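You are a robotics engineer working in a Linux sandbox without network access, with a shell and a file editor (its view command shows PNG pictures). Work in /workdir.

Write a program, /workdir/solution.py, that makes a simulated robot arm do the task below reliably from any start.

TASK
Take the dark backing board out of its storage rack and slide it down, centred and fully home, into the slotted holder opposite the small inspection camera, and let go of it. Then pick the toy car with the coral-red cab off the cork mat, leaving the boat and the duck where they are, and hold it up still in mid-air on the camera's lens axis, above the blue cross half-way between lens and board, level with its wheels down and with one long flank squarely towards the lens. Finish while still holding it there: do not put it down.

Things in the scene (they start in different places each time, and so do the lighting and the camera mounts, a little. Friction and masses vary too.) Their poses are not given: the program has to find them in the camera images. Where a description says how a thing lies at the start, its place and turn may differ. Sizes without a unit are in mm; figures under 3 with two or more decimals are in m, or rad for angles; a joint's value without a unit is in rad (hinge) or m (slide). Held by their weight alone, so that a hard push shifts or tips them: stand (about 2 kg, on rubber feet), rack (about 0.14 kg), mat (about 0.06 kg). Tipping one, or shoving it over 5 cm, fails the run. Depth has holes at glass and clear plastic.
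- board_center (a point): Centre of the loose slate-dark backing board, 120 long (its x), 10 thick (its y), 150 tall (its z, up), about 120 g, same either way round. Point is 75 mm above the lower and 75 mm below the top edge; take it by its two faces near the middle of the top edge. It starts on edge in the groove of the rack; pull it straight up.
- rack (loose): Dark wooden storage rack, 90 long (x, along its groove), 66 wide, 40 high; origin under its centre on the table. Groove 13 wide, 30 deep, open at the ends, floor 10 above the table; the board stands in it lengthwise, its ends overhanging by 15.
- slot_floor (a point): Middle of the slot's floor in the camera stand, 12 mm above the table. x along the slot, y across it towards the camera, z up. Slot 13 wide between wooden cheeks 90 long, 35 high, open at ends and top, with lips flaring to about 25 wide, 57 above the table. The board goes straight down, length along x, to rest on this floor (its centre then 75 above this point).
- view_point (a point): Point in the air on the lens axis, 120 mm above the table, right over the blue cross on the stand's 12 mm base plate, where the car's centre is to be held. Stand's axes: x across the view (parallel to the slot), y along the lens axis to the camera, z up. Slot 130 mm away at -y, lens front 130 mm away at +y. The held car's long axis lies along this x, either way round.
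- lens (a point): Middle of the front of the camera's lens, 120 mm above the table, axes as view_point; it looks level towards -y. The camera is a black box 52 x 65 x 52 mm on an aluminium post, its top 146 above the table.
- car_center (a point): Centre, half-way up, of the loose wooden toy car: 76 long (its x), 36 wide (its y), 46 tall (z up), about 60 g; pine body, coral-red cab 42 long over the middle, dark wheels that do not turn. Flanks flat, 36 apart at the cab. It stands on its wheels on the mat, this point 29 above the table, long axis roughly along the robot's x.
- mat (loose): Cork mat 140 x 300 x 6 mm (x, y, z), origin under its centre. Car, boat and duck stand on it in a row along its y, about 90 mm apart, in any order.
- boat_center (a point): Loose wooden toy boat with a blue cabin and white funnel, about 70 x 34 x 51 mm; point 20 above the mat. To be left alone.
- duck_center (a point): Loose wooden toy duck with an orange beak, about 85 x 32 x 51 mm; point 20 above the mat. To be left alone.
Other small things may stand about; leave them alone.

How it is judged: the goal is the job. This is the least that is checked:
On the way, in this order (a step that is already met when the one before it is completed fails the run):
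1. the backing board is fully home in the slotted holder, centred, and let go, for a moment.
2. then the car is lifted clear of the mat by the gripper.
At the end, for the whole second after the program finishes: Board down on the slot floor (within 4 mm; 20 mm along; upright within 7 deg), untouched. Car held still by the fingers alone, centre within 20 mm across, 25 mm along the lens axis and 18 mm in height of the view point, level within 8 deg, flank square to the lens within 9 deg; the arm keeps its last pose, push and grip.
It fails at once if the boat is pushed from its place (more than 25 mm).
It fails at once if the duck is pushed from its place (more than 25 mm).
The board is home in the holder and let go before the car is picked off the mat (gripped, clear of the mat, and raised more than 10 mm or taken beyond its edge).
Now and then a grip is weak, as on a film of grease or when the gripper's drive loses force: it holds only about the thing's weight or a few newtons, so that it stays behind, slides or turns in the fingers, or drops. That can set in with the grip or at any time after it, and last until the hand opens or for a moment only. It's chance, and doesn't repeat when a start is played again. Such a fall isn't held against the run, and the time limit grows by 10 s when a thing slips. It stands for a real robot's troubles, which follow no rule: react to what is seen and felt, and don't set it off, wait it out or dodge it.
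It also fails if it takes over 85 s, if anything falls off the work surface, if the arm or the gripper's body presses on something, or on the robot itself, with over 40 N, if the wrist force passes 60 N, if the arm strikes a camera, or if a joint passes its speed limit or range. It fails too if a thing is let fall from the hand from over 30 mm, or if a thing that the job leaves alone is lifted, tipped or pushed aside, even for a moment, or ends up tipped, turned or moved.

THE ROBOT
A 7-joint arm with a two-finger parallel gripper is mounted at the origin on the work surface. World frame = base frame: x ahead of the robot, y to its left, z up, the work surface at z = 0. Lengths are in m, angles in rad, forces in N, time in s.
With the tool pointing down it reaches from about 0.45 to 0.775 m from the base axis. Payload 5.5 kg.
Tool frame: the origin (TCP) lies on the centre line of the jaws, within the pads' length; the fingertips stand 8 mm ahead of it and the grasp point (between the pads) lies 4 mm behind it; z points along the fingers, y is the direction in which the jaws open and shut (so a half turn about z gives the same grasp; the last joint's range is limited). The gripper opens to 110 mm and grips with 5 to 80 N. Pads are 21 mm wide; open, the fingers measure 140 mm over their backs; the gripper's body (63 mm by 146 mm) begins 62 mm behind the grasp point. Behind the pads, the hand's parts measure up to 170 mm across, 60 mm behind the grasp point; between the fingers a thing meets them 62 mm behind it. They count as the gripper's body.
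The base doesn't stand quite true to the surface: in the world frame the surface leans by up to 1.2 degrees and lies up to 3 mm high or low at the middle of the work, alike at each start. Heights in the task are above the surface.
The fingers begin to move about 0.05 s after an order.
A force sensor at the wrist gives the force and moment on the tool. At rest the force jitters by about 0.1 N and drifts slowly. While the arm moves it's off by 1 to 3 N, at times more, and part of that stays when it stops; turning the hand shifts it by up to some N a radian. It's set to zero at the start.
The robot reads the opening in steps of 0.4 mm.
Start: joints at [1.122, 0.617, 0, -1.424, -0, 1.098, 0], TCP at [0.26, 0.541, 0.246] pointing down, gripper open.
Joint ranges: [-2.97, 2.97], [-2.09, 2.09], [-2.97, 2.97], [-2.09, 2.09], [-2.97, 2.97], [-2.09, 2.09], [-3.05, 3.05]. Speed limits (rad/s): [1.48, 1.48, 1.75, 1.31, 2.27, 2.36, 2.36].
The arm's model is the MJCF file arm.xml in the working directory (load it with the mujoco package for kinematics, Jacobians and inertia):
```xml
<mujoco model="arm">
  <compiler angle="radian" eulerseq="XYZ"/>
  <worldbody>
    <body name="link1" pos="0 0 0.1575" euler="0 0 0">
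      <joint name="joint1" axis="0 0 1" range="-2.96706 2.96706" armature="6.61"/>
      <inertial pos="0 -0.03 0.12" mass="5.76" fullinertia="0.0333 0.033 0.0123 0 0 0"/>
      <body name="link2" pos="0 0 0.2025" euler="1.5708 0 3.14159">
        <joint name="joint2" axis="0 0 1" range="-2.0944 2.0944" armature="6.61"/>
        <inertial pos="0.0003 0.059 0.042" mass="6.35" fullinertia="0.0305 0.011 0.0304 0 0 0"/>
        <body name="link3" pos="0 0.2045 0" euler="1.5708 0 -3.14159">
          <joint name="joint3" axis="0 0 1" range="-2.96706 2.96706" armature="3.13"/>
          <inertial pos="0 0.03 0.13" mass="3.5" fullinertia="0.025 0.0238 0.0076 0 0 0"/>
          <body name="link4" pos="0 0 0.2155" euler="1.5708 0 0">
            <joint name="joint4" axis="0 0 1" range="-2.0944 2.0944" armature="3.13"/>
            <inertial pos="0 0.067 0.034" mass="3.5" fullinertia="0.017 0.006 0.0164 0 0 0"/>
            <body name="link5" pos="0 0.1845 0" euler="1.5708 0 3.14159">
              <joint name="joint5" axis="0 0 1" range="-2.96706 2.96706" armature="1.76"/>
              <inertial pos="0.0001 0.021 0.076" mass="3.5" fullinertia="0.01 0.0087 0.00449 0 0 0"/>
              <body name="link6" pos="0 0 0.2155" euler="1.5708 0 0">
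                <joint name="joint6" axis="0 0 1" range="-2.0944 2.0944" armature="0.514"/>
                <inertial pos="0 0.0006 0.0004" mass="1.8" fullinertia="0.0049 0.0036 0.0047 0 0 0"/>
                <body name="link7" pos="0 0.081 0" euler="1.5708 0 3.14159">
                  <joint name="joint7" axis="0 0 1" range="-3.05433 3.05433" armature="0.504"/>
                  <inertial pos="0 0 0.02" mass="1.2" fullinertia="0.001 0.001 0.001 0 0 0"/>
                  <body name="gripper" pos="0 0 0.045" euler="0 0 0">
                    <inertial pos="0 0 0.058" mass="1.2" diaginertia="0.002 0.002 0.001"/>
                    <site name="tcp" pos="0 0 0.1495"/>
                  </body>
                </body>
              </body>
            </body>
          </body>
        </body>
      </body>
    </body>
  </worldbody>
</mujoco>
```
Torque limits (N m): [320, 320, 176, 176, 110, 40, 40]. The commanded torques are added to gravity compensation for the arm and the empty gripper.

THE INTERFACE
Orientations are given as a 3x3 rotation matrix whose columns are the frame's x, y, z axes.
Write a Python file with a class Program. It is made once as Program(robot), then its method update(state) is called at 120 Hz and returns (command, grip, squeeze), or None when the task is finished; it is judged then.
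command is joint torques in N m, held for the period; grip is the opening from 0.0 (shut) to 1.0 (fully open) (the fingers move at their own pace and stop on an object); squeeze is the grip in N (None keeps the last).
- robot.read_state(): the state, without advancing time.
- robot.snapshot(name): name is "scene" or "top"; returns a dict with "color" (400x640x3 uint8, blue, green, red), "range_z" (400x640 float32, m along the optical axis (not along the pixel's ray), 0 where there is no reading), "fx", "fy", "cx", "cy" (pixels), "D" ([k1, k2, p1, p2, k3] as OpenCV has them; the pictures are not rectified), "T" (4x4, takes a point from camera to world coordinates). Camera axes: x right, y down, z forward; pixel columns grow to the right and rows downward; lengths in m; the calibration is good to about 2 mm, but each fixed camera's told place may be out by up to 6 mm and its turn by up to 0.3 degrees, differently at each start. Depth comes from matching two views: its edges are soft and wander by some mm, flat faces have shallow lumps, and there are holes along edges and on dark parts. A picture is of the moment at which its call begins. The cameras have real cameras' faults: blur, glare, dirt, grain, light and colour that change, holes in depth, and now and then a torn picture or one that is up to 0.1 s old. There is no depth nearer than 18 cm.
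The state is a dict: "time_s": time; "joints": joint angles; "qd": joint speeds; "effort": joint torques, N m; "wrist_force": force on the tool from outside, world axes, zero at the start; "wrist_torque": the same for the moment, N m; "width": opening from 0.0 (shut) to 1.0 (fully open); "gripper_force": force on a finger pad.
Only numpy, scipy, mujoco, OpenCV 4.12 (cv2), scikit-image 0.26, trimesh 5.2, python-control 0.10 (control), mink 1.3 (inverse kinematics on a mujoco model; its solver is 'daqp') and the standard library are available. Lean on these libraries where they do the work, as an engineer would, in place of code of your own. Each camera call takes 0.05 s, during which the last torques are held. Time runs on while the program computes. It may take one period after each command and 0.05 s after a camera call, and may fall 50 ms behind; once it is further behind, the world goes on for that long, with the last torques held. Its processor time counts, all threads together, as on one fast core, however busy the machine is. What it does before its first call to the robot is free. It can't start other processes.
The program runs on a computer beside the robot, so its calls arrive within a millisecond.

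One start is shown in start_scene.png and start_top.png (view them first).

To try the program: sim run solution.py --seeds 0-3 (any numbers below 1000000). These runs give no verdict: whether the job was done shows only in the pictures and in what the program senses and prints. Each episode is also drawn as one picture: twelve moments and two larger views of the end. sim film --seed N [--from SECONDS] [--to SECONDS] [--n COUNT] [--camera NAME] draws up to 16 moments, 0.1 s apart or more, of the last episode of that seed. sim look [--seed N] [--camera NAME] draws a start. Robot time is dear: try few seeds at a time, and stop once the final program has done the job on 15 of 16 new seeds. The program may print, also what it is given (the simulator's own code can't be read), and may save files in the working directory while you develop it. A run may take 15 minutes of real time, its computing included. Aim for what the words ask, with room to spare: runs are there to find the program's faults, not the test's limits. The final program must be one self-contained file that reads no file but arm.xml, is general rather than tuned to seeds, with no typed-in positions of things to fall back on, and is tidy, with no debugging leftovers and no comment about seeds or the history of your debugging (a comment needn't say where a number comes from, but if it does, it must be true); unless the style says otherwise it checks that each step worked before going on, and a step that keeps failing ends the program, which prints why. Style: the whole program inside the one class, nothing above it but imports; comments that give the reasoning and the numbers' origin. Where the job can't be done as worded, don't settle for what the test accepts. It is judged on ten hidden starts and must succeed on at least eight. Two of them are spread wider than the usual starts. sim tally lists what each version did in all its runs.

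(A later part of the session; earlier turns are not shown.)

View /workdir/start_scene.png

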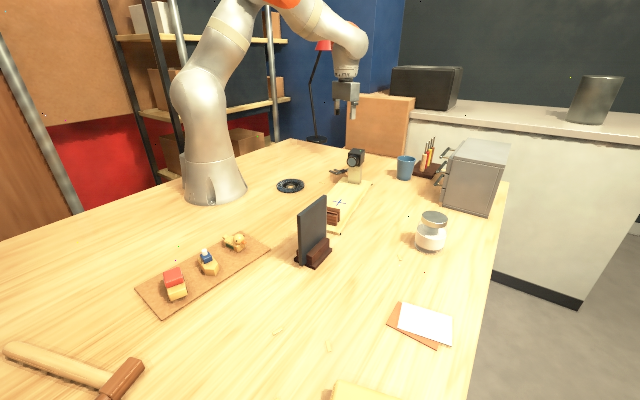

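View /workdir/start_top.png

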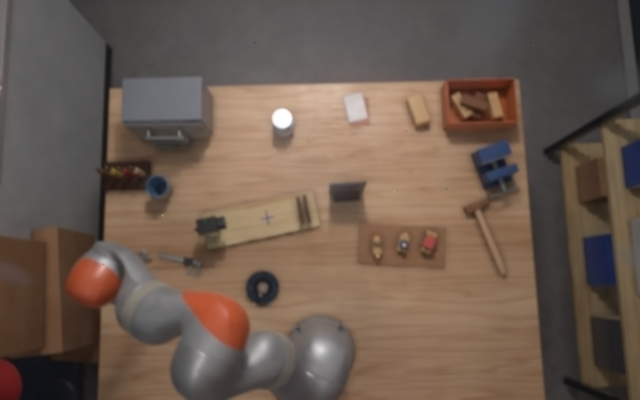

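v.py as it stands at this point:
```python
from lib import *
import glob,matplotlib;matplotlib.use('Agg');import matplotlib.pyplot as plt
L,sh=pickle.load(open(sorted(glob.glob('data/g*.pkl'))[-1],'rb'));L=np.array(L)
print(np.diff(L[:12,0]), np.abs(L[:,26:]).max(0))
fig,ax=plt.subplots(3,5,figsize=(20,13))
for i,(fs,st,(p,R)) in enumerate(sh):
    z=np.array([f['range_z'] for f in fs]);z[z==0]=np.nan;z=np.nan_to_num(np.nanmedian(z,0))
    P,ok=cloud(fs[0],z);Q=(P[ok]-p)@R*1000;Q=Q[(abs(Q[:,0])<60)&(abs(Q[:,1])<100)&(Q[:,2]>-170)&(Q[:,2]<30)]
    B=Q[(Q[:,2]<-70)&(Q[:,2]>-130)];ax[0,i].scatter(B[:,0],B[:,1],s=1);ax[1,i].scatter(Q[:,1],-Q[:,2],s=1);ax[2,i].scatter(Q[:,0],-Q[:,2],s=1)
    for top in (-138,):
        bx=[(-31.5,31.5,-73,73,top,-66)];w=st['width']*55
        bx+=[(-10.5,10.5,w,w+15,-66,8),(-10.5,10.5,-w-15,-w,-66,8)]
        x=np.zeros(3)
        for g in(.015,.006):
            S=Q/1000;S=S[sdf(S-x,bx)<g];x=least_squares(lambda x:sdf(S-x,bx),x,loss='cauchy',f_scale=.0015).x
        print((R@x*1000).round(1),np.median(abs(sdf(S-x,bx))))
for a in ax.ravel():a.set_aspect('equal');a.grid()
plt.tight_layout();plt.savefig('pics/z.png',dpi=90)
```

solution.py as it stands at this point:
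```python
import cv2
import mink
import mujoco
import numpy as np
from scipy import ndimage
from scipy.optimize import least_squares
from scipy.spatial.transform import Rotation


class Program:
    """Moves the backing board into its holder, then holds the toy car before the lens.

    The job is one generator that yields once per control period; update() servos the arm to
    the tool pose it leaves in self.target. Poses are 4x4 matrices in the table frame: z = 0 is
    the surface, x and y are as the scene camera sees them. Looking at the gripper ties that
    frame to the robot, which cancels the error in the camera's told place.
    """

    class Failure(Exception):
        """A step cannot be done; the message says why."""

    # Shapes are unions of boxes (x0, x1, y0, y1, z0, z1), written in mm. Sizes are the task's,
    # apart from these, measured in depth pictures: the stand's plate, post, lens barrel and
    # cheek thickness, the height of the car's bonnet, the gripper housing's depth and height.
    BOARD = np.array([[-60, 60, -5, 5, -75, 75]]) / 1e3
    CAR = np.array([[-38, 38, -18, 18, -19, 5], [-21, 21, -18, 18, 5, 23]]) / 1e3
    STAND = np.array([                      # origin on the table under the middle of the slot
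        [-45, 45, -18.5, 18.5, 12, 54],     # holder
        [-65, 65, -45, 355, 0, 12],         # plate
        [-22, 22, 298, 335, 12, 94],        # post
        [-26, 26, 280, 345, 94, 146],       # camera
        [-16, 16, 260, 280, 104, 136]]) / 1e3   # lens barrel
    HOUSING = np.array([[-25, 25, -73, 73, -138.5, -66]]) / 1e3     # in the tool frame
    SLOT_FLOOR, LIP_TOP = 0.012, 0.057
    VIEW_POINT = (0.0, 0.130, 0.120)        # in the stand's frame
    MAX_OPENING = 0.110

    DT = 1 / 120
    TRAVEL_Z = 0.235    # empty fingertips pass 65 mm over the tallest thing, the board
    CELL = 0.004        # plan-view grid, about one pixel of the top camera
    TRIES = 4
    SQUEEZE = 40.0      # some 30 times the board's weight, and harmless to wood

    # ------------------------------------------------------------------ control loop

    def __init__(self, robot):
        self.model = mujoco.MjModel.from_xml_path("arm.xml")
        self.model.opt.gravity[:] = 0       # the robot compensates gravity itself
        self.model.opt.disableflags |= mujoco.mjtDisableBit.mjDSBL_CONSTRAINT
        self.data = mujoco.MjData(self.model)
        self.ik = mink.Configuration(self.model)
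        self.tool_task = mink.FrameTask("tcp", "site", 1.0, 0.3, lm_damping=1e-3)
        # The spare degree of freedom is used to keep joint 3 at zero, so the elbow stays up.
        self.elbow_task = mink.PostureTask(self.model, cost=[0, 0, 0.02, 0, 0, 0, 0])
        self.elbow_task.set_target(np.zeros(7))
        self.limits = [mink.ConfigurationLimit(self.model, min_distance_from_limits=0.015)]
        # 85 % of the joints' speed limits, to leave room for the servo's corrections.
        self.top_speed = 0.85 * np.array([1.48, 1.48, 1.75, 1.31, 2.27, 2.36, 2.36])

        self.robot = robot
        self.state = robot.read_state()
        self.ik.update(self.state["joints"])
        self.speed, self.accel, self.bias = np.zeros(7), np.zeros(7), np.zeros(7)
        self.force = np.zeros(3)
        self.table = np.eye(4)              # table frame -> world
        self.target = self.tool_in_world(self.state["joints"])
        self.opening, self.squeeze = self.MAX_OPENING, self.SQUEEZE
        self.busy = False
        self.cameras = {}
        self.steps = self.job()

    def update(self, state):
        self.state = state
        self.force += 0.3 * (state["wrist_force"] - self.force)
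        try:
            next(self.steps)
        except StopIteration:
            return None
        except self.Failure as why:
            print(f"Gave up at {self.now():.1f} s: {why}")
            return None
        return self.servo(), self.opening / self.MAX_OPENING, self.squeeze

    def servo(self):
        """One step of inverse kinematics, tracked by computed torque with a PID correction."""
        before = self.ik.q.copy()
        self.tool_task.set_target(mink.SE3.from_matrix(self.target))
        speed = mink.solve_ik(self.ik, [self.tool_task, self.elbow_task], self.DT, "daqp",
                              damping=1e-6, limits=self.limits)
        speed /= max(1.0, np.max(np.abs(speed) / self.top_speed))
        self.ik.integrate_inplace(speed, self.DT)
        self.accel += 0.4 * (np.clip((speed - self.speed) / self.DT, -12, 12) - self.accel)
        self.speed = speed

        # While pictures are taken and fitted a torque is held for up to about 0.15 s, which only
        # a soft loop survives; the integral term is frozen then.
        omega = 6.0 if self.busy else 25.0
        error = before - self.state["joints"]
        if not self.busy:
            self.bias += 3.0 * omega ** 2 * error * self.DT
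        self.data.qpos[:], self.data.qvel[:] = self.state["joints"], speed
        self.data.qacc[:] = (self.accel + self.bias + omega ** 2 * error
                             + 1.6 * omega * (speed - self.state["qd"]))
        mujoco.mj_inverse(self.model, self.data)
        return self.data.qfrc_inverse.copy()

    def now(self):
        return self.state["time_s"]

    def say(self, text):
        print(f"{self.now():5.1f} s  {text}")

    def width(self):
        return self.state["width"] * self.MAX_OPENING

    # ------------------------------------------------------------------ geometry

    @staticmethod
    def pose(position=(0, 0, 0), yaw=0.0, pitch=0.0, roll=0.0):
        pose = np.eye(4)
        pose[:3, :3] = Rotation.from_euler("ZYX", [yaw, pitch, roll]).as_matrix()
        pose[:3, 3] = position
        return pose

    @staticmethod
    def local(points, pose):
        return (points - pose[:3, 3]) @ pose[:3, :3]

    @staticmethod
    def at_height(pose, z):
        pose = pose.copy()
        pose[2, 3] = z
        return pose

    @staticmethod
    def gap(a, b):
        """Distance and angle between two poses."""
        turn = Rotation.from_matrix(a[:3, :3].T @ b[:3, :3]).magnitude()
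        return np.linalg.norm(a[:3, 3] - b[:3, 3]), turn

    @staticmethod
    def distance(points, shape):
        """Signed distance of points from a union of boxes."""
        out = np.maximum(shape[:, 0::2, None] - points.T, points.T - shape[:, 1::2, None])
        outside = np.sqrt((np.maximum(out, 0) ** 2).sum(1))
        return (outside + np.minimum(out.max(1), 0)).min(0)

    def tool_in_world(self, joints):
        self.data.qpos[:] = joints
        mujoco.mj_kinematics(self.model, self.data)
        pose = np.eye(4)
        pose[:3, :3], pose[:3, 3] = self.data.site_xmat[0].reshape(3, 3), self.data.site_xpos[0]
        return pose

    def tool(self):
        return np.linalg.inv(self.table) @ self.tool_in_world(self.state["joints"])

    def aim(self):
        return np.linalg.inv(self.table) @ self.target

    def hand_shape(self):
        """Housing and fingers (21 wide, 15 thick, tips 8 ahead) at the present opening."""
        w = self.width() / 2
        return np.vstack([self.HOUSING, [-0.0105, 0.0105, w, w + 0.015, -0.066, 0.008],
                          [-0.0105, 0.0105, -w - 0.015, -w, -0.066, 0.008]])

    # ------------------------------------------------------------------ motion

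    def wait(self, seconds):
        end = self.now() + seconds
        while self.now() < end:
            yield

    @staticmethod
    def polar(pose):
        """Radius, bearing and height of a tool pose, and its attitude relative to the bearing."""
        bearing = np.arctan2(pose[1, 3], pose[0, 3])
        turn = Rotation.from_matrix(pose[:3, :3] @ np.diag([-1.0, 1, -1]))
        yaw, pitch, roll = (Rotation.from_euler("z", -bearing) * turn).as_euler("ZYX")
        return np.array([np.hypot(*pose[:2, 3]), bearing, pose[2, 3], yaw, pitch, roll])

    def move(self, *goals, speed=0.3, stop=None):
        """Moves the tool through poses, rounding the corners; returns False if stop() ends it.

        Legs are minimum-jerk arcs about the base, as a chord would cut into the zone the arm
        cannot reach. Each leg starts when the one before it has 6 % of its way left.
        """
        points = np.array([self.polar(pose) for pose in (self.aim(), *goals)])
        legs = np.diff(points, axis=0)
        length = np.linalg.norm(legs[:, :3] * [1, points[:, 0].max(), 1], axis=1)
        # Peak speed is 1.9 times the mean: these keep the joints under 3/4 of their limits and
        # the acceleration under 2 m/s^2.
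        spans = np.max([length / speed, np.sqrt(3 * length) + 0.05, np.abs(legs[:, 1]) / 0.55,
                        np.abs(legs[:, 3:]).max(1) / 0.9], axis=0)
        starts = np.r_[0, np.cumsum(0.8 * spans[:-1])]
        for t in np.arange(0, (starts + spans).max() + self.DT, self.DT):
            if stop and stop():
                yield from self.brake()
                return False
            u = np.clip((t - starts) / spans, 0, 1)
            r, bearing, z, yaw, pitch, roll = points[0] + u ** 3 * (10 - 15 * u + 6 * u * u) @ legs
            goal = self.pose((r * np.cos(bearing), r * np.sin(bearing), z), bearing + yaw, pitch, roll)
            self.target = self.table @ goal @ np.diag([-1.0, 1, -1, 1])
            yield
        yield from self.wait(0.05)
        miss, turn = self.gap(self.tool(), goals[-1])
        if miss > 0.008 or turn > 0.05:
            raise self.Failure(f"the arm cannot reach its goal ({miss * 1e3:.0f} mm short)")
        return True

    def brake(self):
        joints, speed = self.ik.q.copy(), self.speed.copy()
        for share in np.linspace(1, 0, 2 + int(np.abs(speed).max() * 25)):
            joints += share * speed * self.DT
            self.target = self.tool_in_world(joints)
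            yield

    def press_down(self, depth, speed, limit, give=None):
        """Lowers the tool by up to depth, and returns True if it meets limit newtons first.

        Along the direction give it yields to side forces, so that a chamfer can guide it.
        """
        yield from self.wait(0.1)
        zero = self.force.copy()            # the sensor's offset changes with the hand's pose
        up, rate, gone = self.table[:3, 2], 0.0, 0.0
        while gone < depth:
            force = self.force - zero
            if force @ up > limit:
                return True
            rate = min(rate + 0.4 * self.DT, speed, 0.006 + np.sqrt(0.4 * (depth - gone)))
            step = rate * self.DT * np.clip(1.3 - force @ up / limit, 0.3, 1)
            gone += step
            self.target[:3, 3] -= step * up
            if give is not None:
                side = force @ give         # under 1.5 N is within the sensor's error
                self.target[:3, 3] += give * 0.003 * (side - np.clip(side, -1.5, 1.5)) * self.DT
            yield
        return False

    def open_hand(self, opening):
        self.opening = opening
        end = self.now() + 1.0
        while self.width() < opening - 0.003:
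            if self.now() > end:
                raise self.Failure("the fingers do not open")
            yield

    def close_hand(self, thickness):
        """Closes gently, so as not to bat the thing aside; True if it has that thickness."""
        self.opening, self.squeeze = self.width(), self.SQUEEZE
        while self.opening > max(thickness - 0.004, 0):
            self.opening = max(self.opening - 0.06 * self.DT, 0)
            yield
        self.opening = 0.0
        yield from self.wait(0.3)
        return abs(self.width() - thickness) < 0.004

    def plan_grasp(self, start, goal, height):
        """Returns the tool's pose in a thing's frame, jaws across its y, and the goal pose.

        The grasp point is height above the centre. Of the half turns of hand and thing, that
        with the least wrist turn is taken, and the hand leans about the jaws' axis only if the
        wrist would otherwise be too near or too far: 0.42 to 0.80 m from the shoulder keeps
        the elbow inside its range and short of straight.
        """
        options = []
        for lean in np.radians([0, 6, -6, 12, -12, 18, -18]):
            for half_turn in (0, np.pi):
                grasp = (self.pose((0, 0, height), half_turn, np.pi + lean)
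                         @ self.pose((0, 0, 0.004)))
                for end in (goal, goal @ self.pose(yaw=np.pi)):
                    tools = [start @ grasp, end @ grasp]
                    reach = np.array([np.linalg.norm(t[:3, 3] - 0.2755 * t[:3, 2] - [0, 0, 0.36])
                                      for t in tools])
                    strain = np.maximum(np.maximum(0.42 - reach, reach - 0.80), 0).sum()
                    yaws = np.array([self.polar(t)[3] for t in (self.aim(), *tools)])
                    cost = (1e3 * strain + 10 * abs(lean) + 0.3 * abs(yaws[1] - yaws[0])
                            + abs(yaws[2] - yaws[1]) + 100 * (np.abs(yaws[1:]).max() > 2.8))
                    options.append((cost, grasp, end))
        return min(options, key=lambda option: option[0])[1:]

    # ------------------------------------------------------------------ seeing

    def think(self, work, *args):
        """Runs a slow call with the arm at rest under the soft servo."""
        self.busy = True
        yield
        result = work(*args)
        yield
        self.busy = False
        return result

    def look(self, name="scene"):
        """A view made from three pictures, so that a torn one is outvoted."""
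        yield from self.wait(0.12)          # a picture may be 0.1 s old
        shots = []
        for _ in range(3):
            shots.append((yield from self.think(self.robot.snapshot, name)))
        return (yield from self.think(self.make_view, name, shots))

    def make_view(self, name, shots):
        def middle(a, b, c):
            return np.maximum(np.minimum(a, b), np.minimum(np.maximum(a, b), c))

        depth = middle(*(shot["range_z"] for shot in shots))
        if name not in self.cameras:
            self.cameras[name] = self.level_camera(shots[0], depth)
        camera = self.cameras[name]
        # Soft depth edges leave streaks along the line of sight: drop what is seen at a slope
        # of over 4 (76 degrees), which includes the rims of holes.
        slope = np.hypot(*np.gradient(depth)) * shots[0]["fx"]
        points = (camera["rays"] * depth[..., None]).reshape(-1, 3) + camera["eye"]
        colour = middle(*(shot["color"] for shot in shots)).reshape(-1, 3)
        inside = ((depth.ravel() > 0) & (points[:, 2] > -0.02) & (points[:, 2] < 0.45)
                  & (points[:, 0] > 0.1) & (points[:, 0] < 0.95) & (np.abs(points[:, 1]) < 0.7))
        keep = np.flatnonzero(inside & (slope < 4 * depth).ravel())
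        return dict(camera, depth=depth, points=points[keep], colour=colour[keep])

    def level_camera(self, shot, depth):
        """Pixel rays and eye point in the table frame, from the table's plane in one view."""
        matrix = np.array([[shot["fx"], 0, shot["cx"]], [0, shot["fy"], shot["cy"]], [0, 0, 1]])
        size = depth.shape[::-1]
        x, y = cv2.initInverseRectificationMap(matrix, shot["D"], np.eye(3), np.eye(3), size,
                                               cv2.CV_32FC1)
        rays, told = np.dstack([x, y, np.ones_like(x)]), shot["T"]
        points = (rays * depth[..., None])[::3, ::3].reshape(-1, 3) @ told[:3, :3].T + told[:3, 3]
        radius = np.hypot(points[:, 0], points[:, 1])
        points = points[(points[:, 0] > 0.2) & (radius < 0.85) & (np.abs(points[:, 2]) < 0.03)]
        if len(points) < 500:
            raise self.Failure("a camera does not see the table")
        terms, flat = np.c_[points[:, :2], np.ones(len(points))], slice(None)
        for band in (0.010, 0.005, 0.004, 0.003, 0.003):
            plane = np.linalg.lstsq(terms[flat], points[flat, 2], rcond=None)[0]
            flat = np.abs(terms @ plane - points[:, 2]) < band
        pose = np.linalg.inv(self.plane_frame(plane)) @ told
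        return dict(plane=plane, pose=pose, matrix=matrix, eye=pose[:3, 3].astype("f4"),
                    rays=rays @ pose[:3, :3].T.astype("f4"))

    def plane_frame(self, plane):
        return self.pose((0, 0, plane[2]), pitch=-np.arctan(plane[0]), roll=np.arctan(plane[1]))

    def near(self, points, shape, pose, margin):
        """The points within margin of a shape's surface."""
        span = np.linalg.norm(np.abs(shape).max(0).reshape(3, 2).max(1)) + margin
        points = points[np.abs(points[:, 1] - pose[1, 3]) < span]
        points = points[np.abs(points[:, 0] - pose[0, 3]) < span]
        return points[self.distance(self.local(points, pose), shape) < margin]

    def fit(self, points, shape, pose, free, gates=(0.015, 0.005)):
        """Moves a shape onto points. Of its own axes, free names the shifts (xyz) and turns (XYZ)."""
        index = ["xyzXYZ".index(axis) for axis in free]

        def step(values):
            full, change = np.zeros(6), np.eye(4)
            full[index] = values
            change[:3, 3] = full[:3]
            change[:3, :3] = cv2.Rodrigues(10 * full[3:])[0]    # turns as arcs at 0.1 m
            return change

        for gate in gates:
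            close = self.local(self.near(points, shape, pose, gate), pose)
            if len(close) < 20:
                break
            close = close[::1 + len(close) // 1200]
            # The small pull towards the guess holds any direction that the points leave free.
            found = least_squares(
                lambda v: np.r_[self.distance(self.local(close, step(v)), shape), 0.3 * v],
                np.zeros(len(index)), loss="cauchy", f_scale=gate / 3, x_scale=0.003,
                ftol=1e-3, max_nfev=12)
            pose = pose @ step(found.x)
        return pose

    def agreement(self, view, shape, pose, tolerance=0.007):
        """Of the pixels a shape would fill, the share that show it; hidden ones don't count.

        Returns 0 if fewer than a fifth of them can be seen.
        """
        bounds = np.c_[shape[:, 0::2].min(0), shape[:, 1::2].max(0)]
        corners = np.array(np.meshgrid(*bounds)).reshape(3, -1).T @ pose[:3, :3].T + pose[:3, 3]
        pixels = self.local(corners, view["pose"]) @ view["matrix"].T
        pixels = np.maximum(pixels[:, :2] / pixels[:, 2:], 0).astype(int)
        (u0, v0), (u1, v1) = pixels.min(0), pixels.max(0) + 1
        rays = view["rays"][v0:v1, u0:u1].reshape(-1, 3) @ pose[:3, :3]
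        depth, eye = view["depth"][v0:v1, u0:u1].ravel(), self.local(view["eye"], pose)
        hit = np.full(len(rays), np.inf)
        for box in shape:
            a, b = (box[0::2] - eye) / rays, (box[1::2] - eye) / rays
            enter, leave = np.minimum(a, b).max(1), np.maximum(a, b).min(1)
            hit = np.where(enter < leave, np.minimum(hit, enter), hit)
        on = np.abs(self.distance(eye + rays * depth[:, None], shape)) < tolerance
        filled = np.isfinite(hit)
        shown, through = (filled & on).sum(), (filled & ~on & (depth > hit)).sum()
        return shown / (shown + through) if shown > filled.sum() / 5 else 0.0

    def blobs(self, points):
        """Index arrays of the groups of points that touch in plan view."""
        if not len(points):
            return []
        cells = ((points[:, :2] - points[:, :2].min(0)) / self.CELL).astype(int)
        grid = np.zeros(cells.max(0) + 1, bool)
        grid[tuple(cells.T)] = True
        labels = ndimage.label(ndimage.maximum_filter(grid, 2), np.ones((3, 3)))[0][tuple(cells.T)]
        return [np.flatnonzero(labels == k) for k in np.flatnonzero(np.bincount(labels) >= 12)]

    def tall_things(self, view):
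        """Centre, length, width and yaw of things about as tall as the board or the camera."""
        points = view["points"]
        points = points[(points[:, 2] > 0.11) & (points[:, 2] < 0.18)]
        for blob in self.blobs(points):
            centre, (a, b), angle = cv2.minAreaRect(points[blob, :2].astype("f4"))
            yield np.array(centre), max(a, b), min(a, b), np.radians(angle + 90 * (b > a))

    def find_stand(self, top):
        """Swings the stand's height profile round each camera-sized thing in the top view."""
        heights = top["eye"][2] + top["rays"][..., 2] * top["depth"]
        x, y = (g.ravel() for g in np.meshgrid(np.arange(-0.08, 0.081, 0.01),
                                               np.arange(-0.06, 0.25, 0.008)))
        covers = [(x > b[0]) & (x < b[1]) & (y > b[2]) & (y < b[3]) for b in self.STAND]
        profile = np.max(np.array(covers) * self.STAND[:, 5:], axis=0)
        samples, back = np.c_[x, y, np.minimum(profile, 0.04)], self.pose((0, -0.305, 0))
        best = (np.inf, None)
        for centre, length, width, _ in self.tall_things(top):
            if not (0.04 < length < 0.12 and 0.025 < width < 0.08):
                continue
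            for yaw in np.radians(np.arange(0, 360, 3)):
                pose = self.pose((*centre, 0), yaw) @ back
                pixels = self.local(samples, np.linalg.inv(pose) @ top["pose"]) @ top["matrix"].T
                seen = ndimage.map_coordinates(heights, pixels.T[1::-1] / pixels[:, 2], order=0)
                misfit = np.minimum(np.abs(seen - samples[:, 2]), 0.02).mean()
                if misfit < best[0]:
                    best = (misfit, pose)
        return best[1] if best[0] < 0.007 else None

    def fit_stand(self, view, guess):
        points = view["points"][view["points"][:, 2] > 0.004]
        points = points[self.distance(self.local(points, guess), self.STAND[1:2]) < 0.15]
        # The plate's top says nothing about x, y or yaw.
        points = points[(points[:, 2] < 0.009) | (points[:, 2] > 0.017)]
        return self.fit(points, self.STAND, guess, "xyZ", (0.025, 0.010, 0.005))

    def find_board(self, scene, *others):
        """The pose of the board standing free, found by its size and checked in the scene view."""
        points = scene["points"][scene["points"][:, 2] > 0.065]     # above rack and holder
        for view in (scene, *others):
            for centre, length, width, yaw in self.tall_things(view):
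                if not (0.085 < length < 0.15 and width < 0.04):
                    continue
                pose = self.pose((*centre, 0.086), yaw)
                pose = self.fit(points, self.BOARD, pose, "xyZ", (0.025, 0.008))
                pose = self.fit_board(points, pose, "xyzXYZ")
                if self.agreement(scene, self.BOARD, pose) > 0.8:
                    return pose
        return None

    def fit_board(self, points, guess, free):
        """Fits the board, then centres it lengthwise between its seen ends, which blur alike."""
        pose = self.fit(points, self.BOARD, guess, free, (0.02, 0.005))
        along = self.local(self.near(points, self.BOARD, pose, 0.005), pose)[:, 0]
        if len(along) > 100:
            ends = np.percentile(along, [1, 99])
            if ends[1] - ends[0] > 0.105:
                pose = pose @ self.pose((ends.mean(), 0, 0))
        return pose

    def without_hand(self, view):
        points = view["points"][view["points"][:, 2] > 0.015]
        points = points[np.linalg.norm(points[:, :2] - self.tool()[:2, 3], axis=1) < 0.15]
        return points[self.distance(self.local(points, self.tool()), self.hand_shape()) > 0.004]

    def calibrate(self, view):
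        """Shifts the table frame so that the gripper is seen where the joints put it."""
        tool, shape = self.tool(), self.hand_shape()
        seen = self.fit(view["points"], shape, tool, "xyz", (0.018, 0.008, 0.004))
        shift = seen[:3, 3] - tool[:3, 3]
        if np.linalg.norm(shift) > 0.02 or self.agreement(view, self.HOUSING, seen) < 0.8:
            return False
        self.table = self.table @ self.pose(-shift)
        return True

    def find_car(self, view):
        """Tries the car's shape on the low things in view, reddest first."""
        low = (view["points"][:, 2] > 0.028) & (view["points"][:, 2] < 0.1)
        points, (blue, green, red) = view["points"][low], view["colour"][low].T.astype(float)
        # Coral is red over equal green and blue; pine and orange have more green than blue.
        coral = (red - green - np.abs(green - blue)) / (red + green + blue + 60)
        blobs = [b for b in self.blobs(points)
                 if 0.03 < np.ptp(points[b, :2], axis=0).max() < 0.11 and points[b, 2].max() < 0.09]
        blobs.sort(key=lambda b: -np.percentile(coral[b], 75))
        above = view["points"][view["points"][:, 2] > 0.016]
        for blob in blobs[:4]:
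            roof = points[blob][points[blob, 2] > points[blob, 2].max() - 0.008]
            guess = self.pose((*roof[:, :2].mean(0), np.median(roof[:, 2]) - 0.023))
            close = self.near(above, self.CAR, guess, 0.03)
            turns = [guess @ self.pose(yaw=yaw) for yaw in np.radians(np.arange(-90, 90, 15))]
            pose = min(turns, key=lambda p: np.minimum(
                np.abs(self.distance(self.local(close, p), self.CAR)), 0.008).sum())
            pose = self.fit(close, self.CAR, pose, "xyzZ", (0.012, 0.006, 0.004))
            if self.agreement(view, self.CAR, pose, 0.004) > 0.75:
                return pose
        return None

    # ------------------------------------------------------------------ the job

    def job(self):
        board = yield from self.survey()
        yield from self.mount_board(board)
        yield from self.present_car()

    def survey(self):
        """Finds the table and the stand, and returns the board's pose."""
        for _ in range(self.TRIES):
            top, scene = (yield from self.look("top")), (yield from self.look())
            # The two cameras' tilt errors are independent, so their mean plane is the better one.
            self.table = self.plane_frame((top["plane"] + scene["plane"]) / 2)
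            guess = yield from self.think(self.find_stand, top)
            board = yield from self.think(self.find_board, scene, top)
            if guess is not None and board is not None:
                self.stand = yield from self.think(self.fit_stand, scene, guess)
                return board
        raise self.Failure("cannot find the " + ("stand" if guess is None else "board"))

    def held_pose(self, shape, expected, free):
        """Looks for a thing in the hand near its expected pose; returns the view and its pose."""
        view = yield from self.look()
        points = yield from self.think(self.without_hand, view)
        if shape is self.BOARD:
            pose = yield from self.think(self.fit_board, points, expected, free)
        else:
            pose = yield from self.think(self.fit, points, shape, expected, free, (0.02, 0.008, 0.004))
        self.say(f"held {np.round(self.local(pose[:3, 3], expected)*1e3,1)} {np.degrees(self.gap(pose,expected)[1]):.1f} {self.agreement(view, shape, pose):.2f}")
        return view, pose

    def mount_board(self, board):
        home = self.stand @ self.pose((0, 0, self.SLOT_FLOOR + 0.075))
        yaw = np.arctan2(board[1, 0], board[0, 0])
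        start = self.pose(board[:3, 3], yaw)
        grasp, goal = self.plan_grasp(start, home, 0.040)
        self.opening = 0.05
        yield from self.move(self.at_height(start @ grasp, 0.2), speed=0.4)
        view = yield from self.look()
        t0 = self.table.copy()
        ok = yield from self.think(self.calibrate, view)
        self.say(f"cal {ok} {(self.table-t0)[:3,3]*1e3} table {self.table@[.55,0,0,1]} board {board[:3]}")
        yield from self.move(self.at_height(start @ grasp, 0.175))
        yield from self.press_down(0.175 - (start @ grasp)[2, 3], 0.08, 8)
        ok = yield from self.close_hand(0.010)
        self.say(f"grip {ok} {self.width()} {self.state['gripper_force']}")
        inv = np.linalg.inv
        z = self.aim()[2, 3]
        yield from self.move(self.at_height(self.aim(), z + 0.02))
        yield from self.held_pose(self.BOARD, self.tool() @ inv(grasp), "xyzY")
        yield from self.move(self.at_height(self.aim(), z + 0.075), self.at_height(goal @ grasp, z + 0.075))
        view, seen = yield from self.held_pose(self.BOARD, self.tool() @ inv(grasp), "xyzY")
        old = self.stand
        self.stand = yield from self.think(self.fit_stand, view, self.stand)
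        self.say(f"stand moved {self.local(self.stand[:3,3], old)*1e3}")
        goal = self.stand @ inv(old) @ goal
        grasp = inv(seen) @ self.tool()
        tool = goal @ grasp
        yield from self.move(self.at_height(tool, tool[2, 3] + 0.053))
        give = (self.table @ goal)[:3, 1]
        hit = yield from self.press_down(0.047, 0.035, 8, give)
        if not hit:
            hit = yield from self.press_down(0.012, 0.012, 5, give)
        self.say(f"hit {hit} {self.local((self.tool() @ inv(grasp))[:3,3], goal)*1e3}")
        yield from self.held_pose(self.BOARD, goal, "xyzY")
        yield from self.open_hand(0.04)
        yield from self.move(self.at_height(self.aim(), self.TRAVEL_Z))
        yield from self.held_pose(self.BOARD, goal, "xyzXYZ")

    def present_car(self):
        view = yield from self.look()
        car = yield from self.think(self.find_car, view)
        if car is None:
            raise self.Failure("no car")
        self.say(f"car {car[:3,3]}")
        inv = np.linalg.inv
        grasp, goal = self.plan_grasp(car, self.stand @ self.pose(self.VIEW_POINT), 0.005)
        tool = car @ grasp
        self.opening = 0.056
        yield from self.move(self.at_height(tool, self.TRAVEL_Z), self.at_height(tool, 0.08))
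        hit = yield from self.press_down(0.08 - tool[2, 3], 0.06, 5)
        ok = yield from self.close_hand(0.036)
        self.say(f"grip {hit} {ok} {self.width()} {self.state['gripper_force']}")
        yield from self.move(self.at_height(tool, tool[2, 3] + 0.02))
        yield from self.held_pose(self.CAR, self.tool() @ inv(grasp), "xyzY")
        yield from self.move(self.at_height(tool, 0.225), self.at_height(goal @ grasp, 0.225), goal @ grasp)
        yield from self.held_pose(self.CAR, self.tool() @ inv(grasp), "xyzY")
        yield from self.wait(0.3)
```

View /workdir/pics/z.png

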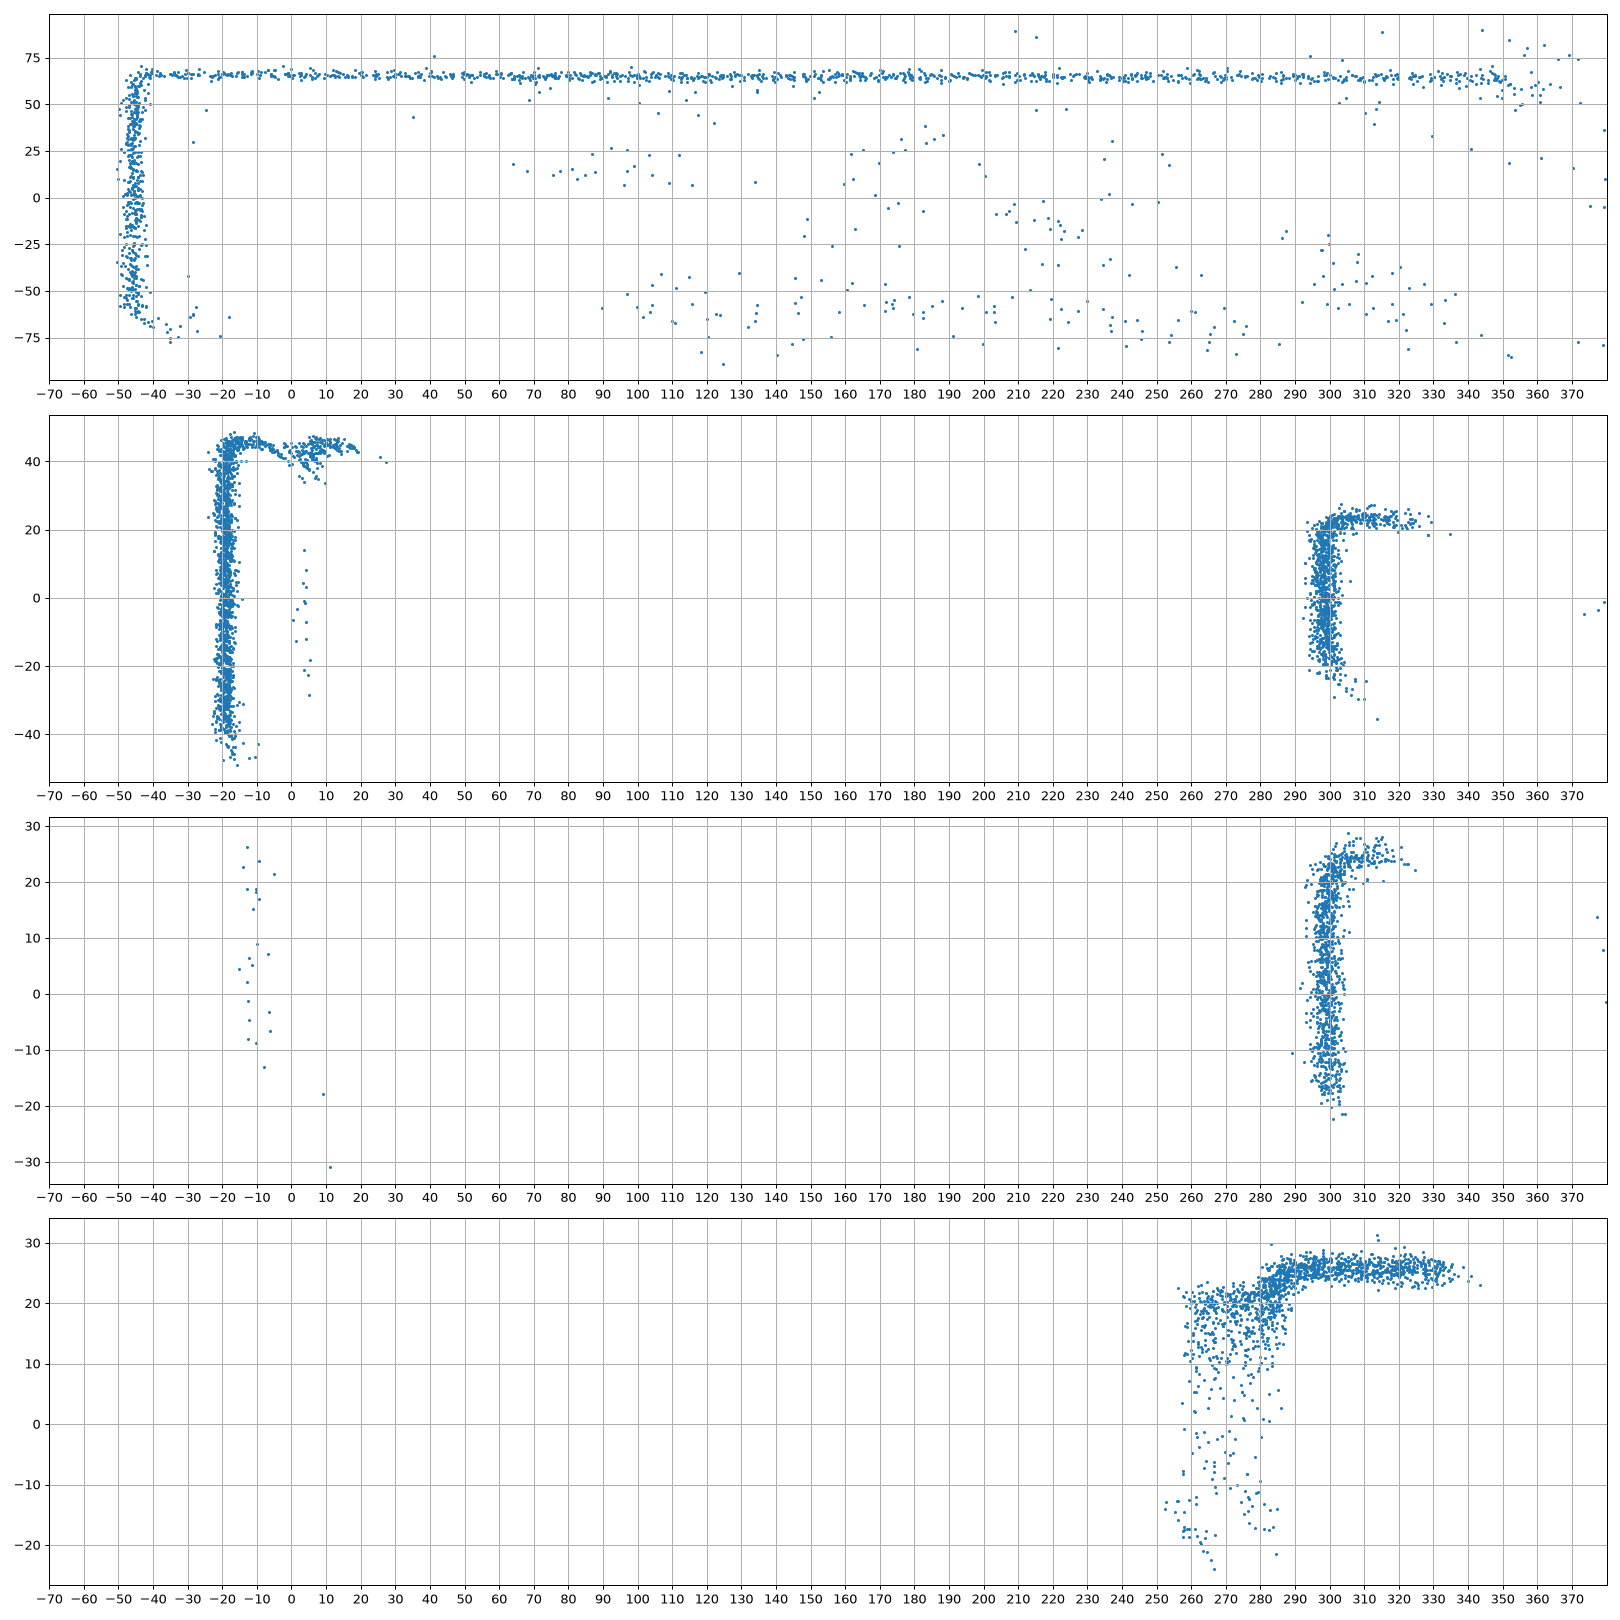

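```bash
cd /workdir; python - <<'E'
s=open('solution.py').read()
s=s.replace("[-22, 22, 298, 335, 12, 94],","[-24, 24, 298, 335, 12, 94],").replace("[-26, 26, 280, 345, 94, 146]","[-26, 26, 285, 350, 94, 146]").replace("[-16, 16, 260, 280, 104, 136]","[-19, 19, 260, 285, 101, 139]")
s=s.replace('''        slope = np.hypot(*np.gradient(depth)) * shots[0]["fx"]
        points = (camera["rays"] * depth[..., None]).reshape(-1, 3) + camera["eye"]
        colour = middle(*(shot["color"] for shot in shots)).reshape(-1, 3)
        inside = ((depth.ravel() > 0) & (points[:, 2] > -0.02) & (points[:, 2] < 0.45)
                  & (points[:, 0] > 0.1) & (points[:, 0] < 0.95) & (np.abs(points[:, 1]) < 0.7))
        keep = np.flatnonzero(inside & (slope < 4 * depth).ravel())
        return dict(camera, depth=depth, points=points[keep], colour=colour[keep])
''','''        slope = cv2.magnitude(*np.gradient(depth)) * float(shots[0]["fx"])
        x, y, z = (camera["eye"][k] + camera["rays"][..., k] * depth for k in range(3))
        keep = np.flatnonzero((slope < 4 * depth) & (z > 0.004) & (z < 0.45)
                              & (x > 0.1) & (x < 0.95) & (np.abs(y) < 0.7))
        colour = middle(*(shot["color"].reshape(-1, 3)[keep] for shot in shots))
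        return dict(camera, depth=depth, points=np.c_[x.flat[keep], y.flat[keep], z.flat[keep]],
                    colour=colour)
''').replace('''view["points"][view["points"][:, 2] > 0.004]
        points = points[self.distance(self.local(points, guess), self.STAND[1:2]) < 0.15]
''','''view["points"]
''')
open('solution.py','w').write(s)
E
cat > tail.py <<'E'

import pickle as _pk, time as _tm
_Base=Program
class Program(_Base):
    def __init__(s,robot):
        s._log=[];s._views=[];super().__init__(robot)
    def make_view(s,name,shots):
        s._views.append((s.now(),name,shots,s.state,s.table.copy()));return super().make_view(name,shots)
    def update(s,st):
        try: r=super().update(st)
        except Exception:
            import traceback;print(traceback.format_exc());r=None
        s._log.append(np.r_[st['time_s'],s.tool()[:3,3],st['wrist_force'],st['wrist_torque'],st['width']*110,st['gripper_force'],np.linalg.norm(s.tool()[:3,3]-s.aim()[:3,3])*1e3,st['joints']])
        if r is None:
            f='data/r%d.pkl'%(_tm.time()*1000%1e8);_pk.dump((np.array(s._log),s._views,getattr(s,'stand',None)),open('/workdir/'+f,'wb'));print(f)
        return r
E
cat > go.sh <<'E'
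cat solution.py tail.py > dev.py; sim run dev.py --seeds $1
E
cat > pl.py <<'E'
import pickle,sys,numpy as np,matplotlib;matplotlib.use('Agg');import matplotlib.pyplot as plt
fs=sys.argv[1:];fig,ax=plt.subplots(5,len(fs),figsize=(20,13),squeeze=False)
for k,f in enumerate(fs):
    f,*t=f.split(':');L=pickle.load(open(f,'rb'))[0]
    if t:L=L[(L[:,0]>float(t[0]))&(L[:,0]<float(t[1]))]
    for a,s in zip(ax[:,k],(np.s_[3:4],np.s_[4:7],np.s_[7:10],np.s_[10:12],np.s_[12:13])):a.plot(L[:,0],L[:,s],lw=.8);a.grid()
plt.tight_layout();plt.savefig('pics/z.png',dpi=90)
E
OMP_NUM_THREADS=1 python off.py | grep -E "^[0-9]|stand"; sh go.sh 0-3
```

```text
0 [69, 67, 6, 19, 56, 28, 29] 
  stand [445.3 -57.4   0.  -14.1   0.    0. ] [-0.7  2.6 -0.9] 0.96 cross [ -3.9 127.8] 
1 [85, 69, 6, 20, 53, 30, 32] 
  stand [501.3 115.2   0.   12.9   0.    0. ] [ 4.6 11.9  2.1] 0.99 cross [ -0.6 128.9] 
2 [66, 66, 6, 18, 53, 29, 19] 
  stand [443.9 146.8   0.  -11.9   0.    0. ] [ 8.4 -1.8 -0.1] 0.98 cross [ -1.4 130.6] 
3 [66, 63, 6, 19, 53, 28, 25] 
  stand [478.6  37.    0.   -6.7   0.    0. ] [ 1.2 -8.2  0.7] 0.97 cross [ -1.2 130.7] 
4 [64, 64, 5, 19, 60, 27, 23] 
  stand [528.1  51.9   0.  -12.1   0.    0. ] [-3.3 -0.6  0.1] 0.98 cross [ -1.3 130.5] 
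5 [64, 64, 5, 20, 50, 29, 28] 
  stand [483.6 100.1   0.   -6.1   0.    0. ] [1.9 0.8 0.1] 0.98 cross [ -2.3 128.7] 
6 [64, 67, 5, 19, 49, 25, 25] 
  stand [480.7  31.2   0.   -3.4   0.    0. ] [ 1.2 -7.6  0.4] 0.97 cross [ -7. 129.] 
7 [112, 79, 6, 19, 45, 26, 27] 
  stand [488.1 136.9   0.   -8.3   0.    0. ] [-7.8 -3.  -0.7] 0.97 cross [  0.8 129.8] 
8 [104, 81, 6, 20, 63, 33, 30] 
  stand [558.6 102.3   0.    2.9   0.    0. ] [-7.8  1.3  0.1] 0.98 cross [  0.1 130.8] 
9 [112, 77, 5, 20, 69, 30, 29] 
  stand [593.3  67.3   0.    7.9   0.    0. ] [17.   0.3  1.1] 0.99 cross [  1.8 128.7] 
10 [112, 78, 6, 19, 60, 30, 31] 
  stand [544.5 -16.1   0.  -10.3   0.    0. ] [ 0.4 -5.2  1.3] 0.97 cross [ -1.1 129.5] 
11 [116, 78, 5, 19, 55, 28, 20] 
  stand [412.2 136.4   0.  -13.5   0.    0. ] [ 5.5 -1.4  1.5] 0.97 cross [ -0.6 129.5] 
seed 0: ran (22.4 s, 0.06 s of it while the program computed)
  peaks (forces smoothed over 0.04 s; joint_speed as a share of its limit): {'wrist_N': 5.7, 'joint_speed': 0.72}
  printed:
      3.7 s  cal True [ 2.2864992   0.48418761 -0.52300807] table [5.52204181e-01 4.84187609e-04 8.64521719e-04 1.00000000e+00] board [[-0.30890076 -0.95107371 -0.00625507  0.57794287]
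     [ 0.95106979 -0.30883894 -0.00920655 -0.14127725]
     [ 0.00682429 -0.00879292  0.99993805  0.0848869 ]]
      6.1 s  grip True 0.00983529411764706 39.91356611251831
      6.9 s  held [ 0.1 -0.5  0.3] 0.3 0.99
      8.7 s  held [-3.4 -0.2 -0.4] 0.8 0.99
      8.7 s  stand moved [-0.72933962  0.07413362  0.        ]
     11.2 s  hit True [ 0.09341809  0.03188501 -0.63993301]
     11.6 s  held [ 0.8 -0.2  0.1] 0.8 0.99
     12.9 s  held [1.6 6.4 3.2] 7.5 0.95
     13.2 s  car [ 0.40547227 -0.41828723  0.02907282]
     16.9 s  grip False True 0.035936651583710406 3.0766768008470535
     17.6 s  held [ 3.2  0.4 -1.6] 8.0 0.73
     20.8 s  held [0. 0. 0.] 0.0 0.36
    data/r26158456.pkl
seed 1: ran (23.1 s)
  peaks (forces smoothed over 0.04 s; joint_speed as a share of its limit): {'wrist_N': 5.19, 'joint_speed': 0.69}
  printed:
      4.1 s  cal True [-0.91820006 -0.50699539  1.69919253] table [ 5.49018075e-01 -5.06995388e-04  2.42977444e-03  1.00000000e+00] board [[ 0.13107243 -0.99137204  0.00122304  0.59192482]
     [ 0.99137012  0.13106911 -0.00248363 -0.29958938]
     [ 0.0023019   0.00153802  0.99999617  0.0849501 ]]
      6.5 s  grip True 0.00983529411764706 39.995774030685425
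      7.2 s  held [0.1 0.1 0.3] 0.1 0.99
      9.6 s  held [4.2 0.4 0.9] 1.6 0.98
      9.6 s  stand moved [ 0.68015266 -0.07909191  0.        ]
     12.1 s  hit True [0.03147791 1.7969316  0.78616961]
     12.4 s  held [ 0.6  0.4 -0.7] 2.1 0.99
     13.7 s  held [2.1 6.  4. ] 7.6 0.96
     14.1 s  car [ 0.4113686  -0.21591564  0.02824383]
     17.7 s  grip False True 0.035558371040723985 40.000096410512924
     18.4 s  held [-0.4  0.7  0.8] 0.1 0.94
     21.5 s  held [-4.4 -2.3  3. ] 0.4 0.96
    data/r26147485.pkl
seed 2: ran (21.72 s, 0.22 s of it while the program computed)
  peaks (forces smoothed over 0.04 s; joint_speed as a share of its limit): {'wrist_N': 7.76, 'joint_speed': 0.73}
  printed:
      4.1 s  cal True [ 1.75128377 -3.10708579 -4.42848775] table [ 0.5517085  -0.00310709  0.00163979  1.        ] board [[ 3.24930726e-01 -9.45728128e-01  4.28155089e-03  5.74798177e-01]
     [ 9.45736809e-01  3.24933667e-01 -9.14982557e-06 -2.23745313e-01]
     [-1.38256678e-03  4.05219333e-03  9.99990834e-01  8.47312224e-02]]
      6.5 s  grip True 0.00983529411764706 39.99624788761139
      7.3 s  held [ 0.2 -0.3  1. ] 0.2 0.99
      9.6 s  held [0.4 1.1 8.9] 2.7 0.98
      9.6 s  stand moved [0.44408301 0.55342443 0.        ]
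     11.4 s  hit True [-0.28206473  0.587711   10.53138184]
     11.7 s  held [-1.   0.5  2.6] 1.6 0.98
     13.0 s  held [-2.6  7.   0.1] 7.4 0.96
     13.4 s  car [ 0.42725717 -0.06174572  0.02744501]
     16.7 s  grip False True 0.035558371040723985 39.999472349882126
     17.4 s  held [-0.  -2.1 -0.3] 3.9 0.90
     20.1 s  held [-0.2 -0.9 -0.6] 8.5 0.94
    data/r26140492.pkl
seed 3: ran (21.94 s, 0.07 s of it while the program computed)
  peaks (forces smoothed over 0.04 s; joint_speed as a share of its limit): {'wrist_N': 6.79, 'joint_speed': 0.7}
  printed:
      3.8 s  cal True [ 1.26856162 -4.0856663  -4.27125824] table [ 5.51212230e-01 -4.08566630e-03  5.62287078e-06  1.00000000e+00] board [[ 5.01716679e-01 -8.65005064e-01  6.82748196e-03  6.15408323e-01]
     [ 8.65023152e-01  5.01731629e-01  5.64877927e-04 -1.83853020e-01]
     [-3.91418591e-03  5.62252129e-03  9.99976533e-01  8.49454580e-02]]
      6.2 s  grip True 0.00983529411764706 39.99168634414673
      7.0 s  held [-0.4 -0.5  1. ] 0.7 0.99
      9.5 s  held [ 5.2 -1.3  5.6] 0.1 0.99
      9.5 s  stand moved [-1.26288221  0.05659211  0.        ]
     11.4 s  hit True [0.34084301 0.0272149  6.38189022]
     11.8 s  held [ 0.1 -0.3 -1.3] 0.1 0.97
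     13.0 s  held [ 0.8 -7.3  3.2] 7.4 0.95
     13.4 s  car [ 0.43292208 -0.19804254  0.02819825]
     16.8 s  grip False True 0.035558371040723985 39.99978348612785
     17.6 s  held [ 0.5 -2.1  3. ] 3.8 0.91
     20.3 s  held [ 0.6 -1.2 -0.7] 2.3 0.99
    data/r26141006.pkl
seed 0 drawn, picture: /workdir/pics/film_17_0.png
seed 1 drawn, picture: /workdir/pics/film_17_1.png
seed 2 drawn, picture: /workdir/pics/film_17_2.png
seed 3 drawn, picture: /workdir/pics/film_17_3.png
4 run
```

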